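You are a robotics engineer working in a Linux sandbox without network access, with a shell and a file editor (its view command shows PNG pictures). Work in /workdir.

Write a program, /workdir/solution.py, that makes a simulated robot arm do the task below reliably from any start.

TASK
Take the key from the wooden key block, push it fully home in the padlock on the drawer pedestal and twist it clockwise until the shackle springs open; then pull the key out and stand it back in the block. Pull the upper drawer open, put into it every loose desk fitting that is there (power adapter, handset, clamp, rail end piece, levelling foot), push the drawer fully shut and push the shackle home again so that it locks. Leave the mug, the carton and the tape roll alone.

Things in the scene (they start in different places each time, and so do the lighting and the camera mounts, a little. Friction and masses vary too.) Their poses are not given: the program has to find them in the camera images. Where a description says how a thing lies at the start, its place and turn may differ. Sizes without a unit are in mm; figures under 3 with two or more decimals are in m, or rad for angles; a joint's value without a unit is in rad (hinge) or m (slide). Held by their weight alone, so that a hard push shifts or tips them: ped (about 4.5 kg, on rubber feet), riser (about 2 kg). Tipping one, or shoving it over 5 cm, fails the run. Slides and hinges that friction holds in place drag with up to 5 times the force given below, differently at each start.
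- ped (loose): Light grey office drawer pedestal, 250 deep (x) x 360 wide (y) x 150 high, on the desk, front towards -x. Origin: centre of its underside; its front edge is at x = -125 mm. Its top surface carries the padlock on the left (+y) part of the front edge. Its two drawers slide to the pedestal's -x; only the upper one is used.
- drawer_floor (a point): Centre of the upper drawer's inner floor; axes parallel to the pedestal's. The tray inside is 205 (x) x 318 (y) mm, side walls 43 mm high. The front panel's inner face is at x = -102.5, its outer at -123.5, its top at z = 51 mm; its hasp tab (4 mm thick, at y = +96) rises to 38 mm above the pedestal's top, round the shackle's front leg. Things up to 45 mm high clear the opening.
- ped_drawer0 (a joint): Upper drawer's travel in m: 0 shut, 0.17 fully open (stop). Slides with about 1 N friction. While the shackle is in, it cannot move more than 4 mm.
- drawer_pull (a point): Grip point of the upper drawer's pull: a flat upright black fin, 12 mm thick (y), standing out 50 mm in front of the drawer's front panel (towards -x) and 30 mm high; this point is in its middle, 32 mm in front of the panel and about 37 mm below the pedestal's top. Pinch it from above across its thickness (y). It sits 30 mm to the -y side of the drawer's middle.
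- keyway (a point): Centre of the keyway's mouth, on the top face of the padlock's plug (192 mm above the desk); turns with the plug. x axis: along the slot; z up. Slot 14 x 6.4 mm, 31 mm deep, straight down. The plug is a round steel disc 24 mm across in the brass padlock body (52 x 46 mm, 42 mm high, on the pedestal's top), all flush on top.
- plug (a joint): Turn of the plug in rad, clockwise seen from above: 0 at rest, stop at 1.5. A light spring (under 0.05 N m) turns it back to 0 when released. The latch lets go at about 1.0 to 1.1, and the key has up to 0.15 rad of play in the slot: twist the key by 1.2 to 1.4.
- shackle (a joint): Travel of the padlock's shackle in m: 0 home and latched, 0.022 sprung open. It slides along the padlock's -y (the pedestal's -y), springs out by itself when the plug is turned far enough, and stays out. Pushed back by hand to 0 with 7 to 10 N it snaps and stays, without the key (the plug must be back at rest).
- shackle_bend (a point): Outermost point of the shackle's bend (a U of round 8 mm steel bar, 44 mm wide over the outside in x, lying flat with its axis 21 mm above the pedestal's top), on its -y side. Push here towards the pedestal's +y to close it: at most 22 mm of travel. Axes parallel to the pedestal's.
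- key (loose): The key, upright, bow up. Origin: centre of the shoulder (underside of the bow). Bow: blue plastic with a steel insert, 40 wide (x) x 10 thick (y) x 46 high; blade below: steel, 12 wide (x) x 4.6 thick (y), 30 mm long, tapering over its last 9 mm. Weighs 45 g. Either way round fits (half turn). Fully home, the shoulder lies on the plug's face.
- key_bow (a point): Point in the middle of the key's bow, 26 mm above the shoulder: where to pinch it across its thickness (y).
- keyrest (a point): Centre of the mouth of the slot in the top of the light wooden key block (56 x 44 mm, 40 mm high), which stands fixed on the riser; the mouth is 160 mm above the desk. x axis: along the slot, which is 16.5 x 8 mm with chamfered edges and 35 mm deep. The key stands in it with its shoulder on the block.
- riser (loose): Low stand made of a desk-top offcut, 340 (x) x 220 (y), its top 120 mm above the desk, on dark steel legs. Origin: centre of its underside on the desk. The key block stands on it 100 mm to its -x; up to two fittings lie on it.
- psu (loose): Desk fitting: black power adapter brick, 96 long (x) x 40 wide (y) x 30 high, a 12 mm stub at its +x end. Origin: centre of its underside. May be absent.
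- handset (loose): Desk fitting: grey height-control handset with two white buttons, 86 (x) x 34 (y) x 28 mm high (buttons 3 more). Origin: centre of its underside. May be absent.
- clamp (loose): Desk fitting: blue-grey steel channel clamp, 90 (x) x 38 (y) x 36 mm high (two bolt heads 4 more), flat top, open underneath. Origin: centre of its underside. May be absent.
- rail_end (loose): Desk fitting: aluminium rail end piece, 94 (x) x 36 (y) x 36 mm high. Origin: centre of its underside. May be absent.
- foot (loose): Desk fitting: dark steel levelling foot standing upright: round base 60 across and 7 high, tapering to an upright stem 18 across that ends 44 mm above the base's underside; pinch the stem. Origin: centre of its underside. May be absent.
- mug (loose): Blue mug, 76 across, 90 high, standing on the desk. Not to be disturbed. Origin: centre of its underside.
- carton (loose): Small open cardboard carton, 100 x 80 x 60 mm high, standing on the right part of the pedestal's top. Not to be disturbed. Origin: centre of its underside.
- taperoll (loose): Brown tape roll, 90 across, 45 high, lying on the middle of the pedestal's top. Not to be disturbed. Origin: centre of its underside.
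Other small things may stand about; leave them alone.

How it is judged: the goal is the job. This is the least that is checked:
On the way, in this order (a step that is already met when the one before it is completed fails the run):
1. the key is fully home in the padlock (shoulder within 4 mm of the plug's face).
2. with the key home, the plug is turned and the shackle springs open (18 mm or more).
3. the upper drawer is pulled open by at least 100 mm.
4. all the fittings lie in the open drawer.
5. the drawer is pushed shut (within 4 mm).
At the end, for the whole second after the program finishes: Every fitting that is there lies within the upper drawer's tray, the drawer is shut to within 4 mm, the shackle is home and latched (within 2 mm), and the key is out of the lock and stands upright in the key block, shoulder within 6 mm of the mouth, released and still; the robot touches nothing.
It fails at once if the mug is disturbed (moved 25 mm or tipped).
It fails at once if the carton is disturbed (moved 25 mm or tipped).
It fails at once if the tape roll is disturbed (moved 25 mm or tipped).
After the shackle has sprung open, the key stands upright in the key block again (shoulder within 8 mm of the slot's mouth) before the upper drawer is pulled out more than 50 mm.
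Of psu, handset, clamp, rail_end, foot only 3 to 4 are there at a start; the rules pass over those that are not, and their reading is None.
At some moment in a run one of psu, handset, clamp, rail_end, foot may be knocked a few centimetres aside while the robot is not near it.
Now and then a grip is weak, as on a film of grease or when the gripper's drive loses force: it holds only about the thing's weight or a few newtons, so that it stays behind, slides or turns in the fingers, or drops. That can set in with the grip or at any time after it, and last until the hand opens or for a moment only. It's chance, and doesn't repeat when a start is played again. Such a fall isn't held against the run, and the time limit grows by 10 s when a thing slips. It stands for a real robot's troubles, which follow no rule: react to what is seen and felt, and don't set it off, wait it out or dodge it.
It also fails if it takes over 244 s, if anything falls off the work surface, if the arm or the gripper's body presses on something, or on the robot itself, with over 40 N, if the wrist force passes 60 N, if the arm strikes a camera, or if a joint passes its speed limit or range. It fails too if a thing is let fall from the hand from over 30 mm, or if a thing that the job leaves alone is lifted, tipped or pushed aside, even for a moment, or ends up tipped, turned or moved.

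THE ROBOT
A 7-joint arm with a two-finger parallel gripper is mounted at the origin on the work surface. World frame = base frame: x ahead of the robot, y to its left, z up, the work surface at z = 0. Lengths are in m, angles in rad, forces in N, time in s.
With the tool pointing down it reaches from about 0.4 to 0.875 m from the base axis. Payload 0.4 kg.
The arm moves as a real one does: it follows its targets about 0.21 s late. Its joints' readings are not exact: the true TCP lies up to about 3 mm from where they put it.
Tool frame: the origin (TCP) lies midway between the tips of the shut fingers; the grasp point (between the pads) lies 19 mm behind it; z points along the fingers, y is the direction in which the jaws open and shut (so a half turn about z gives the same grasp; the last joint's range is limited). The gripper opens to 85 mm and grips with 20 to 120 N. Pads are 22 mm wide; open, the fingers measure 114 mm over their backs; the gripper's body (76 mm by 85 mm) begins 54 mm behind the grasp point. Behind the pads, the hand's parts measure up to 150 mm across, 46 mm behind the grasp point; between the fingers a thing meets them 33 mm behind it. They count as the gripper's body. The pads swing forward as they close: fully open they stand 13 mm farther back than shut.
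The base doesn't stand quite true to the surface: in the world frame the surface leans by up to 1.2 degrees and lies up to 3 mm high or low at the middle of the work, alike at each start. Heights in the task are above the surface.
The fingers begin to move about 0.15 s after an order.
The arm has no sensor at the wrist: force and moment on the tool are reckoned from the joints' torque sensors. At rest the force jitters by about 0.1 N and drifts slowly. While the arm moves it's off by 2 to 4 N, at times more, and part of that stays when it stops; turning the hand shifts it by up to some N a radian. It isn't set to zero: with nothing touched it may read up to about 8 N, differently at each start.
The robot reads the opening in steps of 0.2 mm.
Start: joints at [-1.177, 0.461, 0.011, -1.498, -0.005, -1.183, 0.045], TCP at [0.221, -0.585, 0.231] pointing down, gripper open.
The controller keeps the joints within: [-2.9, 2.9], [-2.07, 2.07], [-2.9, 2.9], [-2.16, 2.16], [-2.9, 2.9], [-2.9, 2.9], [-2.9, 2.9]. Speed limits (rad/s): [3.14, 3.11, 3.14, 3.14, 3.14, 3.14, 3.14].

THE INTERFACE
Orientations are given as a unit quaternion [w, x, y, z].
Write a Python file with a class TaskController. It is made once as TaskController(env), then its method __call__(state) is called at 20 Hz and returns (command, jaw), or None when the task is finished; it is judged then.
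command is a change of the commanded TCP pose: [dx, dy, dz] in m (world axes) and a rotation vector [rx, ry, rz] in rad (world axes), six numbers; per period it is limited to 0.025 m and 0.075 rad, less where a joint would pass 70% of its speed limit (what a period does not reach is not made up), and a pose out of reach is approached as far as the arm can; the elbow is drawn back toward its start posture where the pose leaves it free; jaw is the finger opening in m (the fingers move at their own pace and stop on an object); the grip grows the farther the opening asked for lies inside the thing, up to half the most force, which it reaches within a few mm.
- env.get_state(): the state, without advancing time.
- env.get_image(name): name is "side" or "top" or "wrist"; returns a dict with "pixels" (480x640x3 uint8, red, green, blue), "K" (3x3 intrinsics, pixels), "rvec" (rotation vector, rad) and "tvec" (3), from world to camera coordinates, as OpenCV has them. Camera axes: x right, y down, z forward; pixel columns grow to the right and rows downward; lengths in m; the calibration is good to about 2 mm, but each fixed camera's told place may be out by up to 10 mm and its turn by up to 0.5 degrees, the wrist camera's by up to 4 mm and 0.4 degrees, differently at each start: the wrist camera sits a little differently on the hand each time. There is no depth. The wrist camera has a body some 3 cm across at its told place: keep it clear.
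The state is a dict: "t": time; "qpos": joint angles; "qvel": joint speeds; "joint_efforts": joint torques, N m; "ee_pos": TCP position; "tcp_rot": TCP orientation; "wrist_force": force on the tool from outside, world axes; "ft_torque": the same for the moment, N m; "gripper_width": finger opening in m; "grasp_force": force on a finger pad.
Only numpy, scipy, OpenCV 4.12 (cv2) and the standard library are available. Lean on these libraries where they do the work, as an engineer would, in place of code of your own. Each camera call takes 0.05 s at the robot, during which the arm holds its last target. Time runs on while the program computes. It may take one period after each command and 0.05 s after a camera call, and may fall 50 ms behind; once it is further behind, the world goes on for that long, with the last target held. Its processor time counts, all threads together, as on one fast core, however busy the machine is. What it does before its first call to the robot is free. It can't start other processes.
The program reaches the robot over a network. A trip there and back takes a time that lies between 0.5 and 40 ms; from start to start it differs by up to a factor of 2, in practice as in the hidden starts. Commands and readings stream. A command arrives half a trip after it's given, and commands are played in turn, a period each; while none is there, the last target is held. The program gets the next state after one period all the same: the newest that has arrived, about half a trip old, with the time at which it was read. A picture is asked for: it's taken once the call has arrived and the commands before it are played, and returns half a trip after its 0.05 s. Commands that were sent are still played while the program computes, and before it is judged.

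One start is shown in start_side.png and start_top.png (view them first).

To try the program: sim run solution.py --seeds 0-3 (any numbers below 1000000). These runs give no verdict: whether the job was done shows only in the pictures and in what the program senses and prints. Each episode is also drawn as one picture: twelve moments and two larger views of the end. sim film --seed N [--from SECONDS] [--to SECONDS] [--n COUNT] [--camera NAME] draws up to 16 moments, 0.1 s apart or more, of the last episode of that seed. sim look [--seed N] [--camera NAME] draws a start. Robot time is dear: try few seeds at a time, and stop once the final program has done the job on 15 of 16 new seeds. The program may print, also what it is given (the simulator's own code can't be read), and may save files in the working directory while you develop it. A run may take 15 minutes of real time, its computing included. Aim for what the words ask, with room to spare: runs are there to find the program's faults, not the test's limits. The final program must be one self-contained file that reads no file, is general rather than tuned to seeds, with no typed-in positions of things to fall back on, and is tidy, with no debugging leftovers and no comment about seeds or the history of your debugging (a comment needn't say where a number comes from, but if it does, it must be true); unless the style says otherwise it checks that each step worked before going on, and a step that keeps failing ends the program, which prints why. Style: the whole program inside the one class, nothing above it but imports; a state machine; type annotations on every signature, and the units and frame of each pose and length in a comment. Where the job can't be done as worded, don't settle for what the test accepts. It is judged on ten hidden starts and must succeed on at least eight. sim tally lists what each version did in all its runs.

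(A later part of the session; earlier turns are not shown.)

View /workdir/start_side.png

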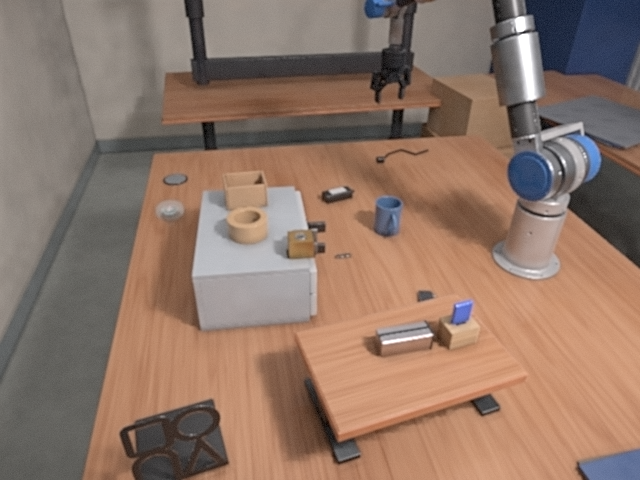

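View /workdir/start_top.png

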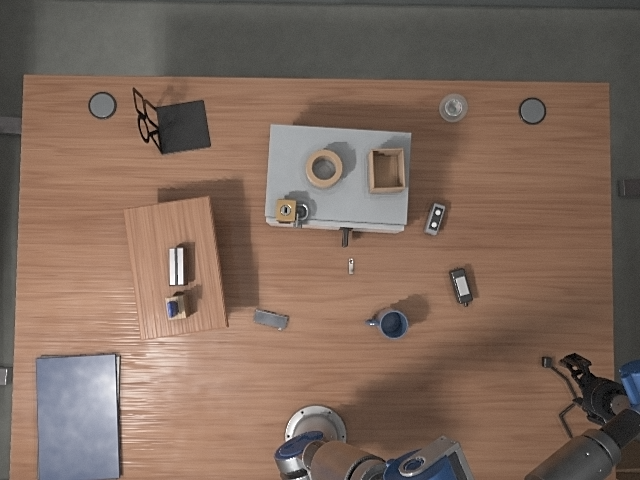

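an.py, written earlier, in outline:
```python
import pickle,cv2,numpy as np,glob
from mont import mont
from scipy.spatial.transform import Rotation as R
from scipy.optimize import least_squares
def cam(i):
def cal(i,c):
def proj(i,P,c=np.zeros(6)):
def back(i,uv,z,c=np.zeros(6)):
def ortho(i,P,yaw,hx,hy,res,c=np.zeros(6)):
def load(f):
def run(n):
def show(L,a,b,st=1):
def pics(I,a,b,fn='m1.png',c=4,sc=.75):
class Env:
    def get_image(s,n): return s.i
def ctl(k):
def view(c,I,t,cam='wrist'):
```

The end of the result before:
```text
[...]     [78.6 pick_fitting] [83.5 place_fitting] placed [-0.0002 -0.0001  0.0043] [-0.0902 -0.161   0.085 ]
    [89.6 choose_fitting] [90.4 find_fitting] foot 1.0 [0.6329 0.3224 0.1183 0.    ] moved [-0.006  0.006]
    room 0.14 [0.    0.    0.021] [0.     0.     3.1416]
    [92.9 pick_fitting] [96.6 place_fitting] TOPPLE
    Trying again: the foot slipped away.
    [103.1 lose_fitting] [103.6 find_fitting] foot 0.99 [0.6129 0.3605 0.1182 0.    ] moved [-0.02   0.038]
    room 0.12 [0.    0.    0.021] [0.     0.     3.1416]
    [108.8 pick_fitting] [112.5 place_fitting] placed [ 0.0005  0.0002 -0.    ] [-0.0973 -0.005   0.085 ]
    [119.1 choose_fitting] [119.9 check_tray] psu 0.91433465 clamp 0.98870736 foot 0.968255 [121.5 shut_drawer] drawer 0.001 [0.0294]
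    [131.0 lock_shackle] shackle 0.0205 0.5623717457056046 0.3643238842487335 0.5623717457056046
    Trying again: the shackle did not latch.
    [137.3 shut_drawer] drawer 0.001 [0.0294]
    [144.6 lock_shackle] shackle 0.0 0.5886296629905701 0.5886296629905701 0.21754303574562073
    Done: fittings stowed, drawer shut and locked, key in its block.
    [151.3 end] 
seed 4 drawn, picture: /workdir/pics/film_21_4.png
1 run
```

```bash
cd /workdir; python3 -c "
from an import *
L,I,k=run(83797); show(L,132.5,136,2); print(); show(L,146.5,149.8,3); pics(I,121,152,c=3,sc=.8)"
```

View /workdir/m1.png

```text
132.53 [602.8 -14.9 181.3] [-0.4 -0.  -3.1] [-0.5 -0.4  0.6] w0.0 j0 g0.0 yaw0.06
132.62 [602.9 -14.9 181. ] [-0.4 -0.  -6.8] [-0.4 -0.5  0.8] w0.0 j0 g0.0 yaw0.06
132.72 [602.9 -14.9 179.9] [-0.5 -0.  -9.7] [-0.4 -0.7  0.8] w0.0 j0 g0.0 yaw0.06
132.82 [602.8 -14.9 176.9] [ -0.3  -0.1 -10.7] [-0.4 -0.7  0.4] w0.0 j0 g0.0 yaw0.06
132.93 [602.6 -14.9 173.1] [ -0.2  -0.  -10.8] [ 0.1 -1.3  0.9] w0.0 j0 g0.0 yaw0.06
133.03 [602.6 -14.9 169.1] [ -0.1  -0.  -10.8] [ 0.2 -1.7  0.6] w0.0 j0 g0.0 yaw0.06
133.12 [602.5 -14.9 165.1] [-0.1 -0.  -6.8] [ 0.4 -1.9  0.5] w0.0 j0 g0.0 yaw0.06
133.22 [602.4 -14.9 161.4] [ 0.   0.  -3.1] [ 0.3 -2.  -0. ] w0.0 j0 g0.0 yaw0.06
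133.32 [602.4 -14.9 159.2] [ 0.1  0.8 -1. ] [ 0.1 -1.9  0.2] w0.0 j0 g0.0 yaw0.06
133.43 [602.5 -14.9 158.6] [-0.2  2.2 -0.4] [ 0.4 -1.9  0.4] w0.0 j0 g0.0 yaw0.06
133.53 [602.6 -14.8 158.5] [-0.3  3.6 -0.2] [-0.  -2.   0.1] w0.0 j0 g0.0 yaw0.06
133.62 [602.5 -14.7 158.3] [-0.3  5.  -0. ] [ 0.3 -1.8  0.3] w0.0 j0 g0.0 yaw0.06
133.72 [602.3 -14.5 158.1] [-0.3  6.3  0.1] [-0.  -1.9  0.2] w0.0 j0 g0.0 yaw0.06
133.82 [602.2 -13.2 157.9] [-0.2  6.5  0.3] [-0.3 -2.1 -0.2] w0.0 j0 g0.0 yaw0.05
133.93 [602.1 -10.9 157.8] [-0.2  5.7  0.5] [-0.3 -2.3 -0.5] w0.0 j0 g0.0 yaw0.06
134.03 [602.   -8.6 157.6] [-0.2  4.9  0.6] [ 0.  -2.1 -0.9] w0.0 j0 g0.0 yaw0.06
134.12 [602.   -7.5 157.6] [-0.3  5.3  0.6] [-0.  -6.1 -0.6] w-0.0 j0 g1.6 yaw0.06
134.22 [601.9  -6.2 157.5] [-0.3  5.5  0.7] [-0.  -6.   0.5] w-0.0 j0 g1.7 yaw0.06
134.32 [601.8  -4.6 157.5] [-0.3  5.4  0.8] [-0.1 -6.6  1.1] w-0.0 j0 g1.9 yaw0.06
134.43 [601.8  -3.1 157.4] [-0.3  5.4  0.8] [ 0.1 -6.5  2. ] w-0.0 j0 g2.0 yaw0.06
134.53 [601.7  -1.6 157.3] [-0.3  5.4  0.9] [-0.2 -6.6  3. ] w-0.0 j0 g2.1 yaw0.06
134.62 [601.6  -0.1 157.3] [-0.3  5.4  1. ] [-0.3 -7.1  4.1] w-0.0 j0 g2.2 yaw0.06
134.72 [601.5   1.7 157.2] [-0.3  5.   1.1] [-0.6 -7.2  4.4] w-0.0 j0 g2.4 yaw0.06
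134.82 [601.5   3.2 157.1] [-0.4  5.   1.1] [-0.3 -7.6  4.6] w-0.0 j0 g2.5 yaw0.06
134.93 [601.4   4.6 157. ] [-0.4  5.1  1.2] [-0.1 -7.8  4.7] w-0.0 j0 g2.6 yaw0.06
135.03 [601.3   5.7 157. ] [-0.4  5.5  1.2] [-0.2 -9.5  5. ] w-0.0 j0 g3.5 yaw0.06
135.12 [601.3   6.2 157. ] [-0.5  6.5  1.3] [ -0.3 -11.6   5.9] w-0.0 j0 g4.6 yaw0.06
135.22 [601.3   6.7 157.1] [-0.6  7.5  1.2] [  0.1 -14.3   5.4] w-0.0 j0 g6.0 yaw0.06
135.32 [601.2   7.3 157.2] [ 0.  -2.   1.1] [  0.2 -15.8   4.2] w-0.0 j0 g6.9 yaw0.06
135.43 [601.2   7.7 157.2] [  0.6 -11.7   1.1] [  0.2 -15.5   4. ] w-0.0 j0 g6.6 yaw0.06
135.53 [601.3   7.4 157.2] [  1.1 -20.7   1. ] [  0.7 -10.3   3.1] w-0.0 j0 g4.2 yaw0.06
135.62 [601.4   4.5 157.1] [  1.1 -19.4   2.7] [ 1.3 -5.7  3.1] w-0.0 j0 g2.3 yaw0.07
135.72 [601.4  -2.1 157. ] [  1.1 -12.9  13.5] [ 2.6 -4.7  1. ] w-0.0 j0 g1.8 yaw0.07
135.82 [601.4  -7.5 157.4] [ 1.1 -7.4 29.7] [ 2.  -4.4 -3.6] w-0.0 j0 g1.4 yaw0.06
135.93 [599.5  -9.7 161.2] [ 3.  -5.2 43.7] [-0.6 -2.1 -2.5] w0.0 j0 g0.0 yaw0.06

146.53 [602.7 -14.5 171. ] [ -0.2  -0.5 -10.8] [ 0.5 -1.8 -0.1] w0.0 j0 g0.0 yaw0.06
146.68 [602.7 -14.4 165. ] [-0.2 -0.6 -6.8] [ 1.1 -1.3 -0.9] w0.0 j0 g0.0 yaw0.06
146.83 [602.5 -14.3 160. ] [-0.  -0.7 -1.8] [ 1.1 -0.9 -1.3] w0.0 j0 g0.0 yaw0.06
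146.98 [602.7 -14.2 158.5] [-0.3  1.5 -0.3] [ 1.2 -1.1 -1. ] w0.0 j0 g0.0 yaw0.06
147.13 [602.7 -13.1 158.3] [-0.5  2.7 -0.1] [ 0.9 -1.2 -0.8] w0.0 j0 g0.0 yaw0.06
147.28 [602.5 -11.4 158.1] [-0.4  3.2  0.1] [ 1.2 -1.2 -1.2] w0.0 j0 g0.0 yaw0.06
147.43 [602.3  -9.7 157.9] [-0.3  3.8  0.3] [ 1.  -1.6 -1.6] w0.0 j0 g0.0 yaw0.06
147.58 [602.1  -7.7 157.8] [-0.3  4.   0.4] [ 1.2 -4.1 -1.3] w-0.0 j0 g1.4 yaw0.06
147.73 [602.   -7.  157.8] [-0.3  5.6  0.5] [ 1.3 -4.8 -1.2] w-0.0 j0 g1.7 yaw0.06
147.88 [601.9  -4.7 157.7] [-0.3  5.5  0.5] [ 1.1 -5.5 -0.2] w-0.0 j0 g1.9 yaw0.06
148.03 [601.7  -2.4 157.6] [-0.3  5.4  0.6] [ 1.  -6.3  1.3] w-0.0 j0 g2.0 yaw0.06
148.18 [601.6  -0.2 157.5] [-0.4  5.5  0.7] [ 0.9 -6.2  2.7] w-0.0 j0 g2.2 yaw0.06
148.33 [601.5   1.9 157.4] [-0.4  5.6  0.8] [ 1.  -6.8  4.2] w-0.0 j0 g2.4 yaw0.06
148.48 [601.4   4.  157.4] [-0.4  5.8  0.9] [ 0.8 -7.3  4.8] w-0.0 j0 g2.6 yaw0.06
148.63 [601.3   5.8 157.3] [-0.5  6.3  0.9] [ 0.9 -8.8  5.5] w-0.0 j0 g3.6 yaw0.06
148.78 [601.3   6.6 157.4] [-0.6  7.7  1. ] [  0.6 -12.3   6.2] w-0.0 j0 g5.4 yaw0.06
148.93 [601.3   7.3 157.4] [-0.7  9.2  1. ] [  0.6 -15.3   6.5] w-0.0 j0 g6.9 yaw0.06
149.08 [601.2   8.4 157.5] [-0.7 10.4  1. ] [  0.7 -16.4   5.8] w-0.0 j0 g7.5 yaw0.06
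149.23 [601.1   9.9 157.5] [ 0.1 -2.1  1.1] [  0.2 -11.5   5.7] w-0.0 j0 g3.5 yaw0.06
149.38 [600.8  13.3 157.1] [  1.1 -18.8   1.2] [ 1.1 -5.2  3. ] w-0.0 j0 g1.7 yaw0.06
149.53 [600.6   9.5 156.6] [  1.9 -24.5   1.6] [ 0.1 -1.7 -0.7] w0.0 j0 g0.0 yaw0.07
149.68 [600.6  -3.1 156.6] [  1.9 -11.9  13.9] [ 0.5 -1.2 -1.5] w0.0 j0 g0.0 yaw0.06
```

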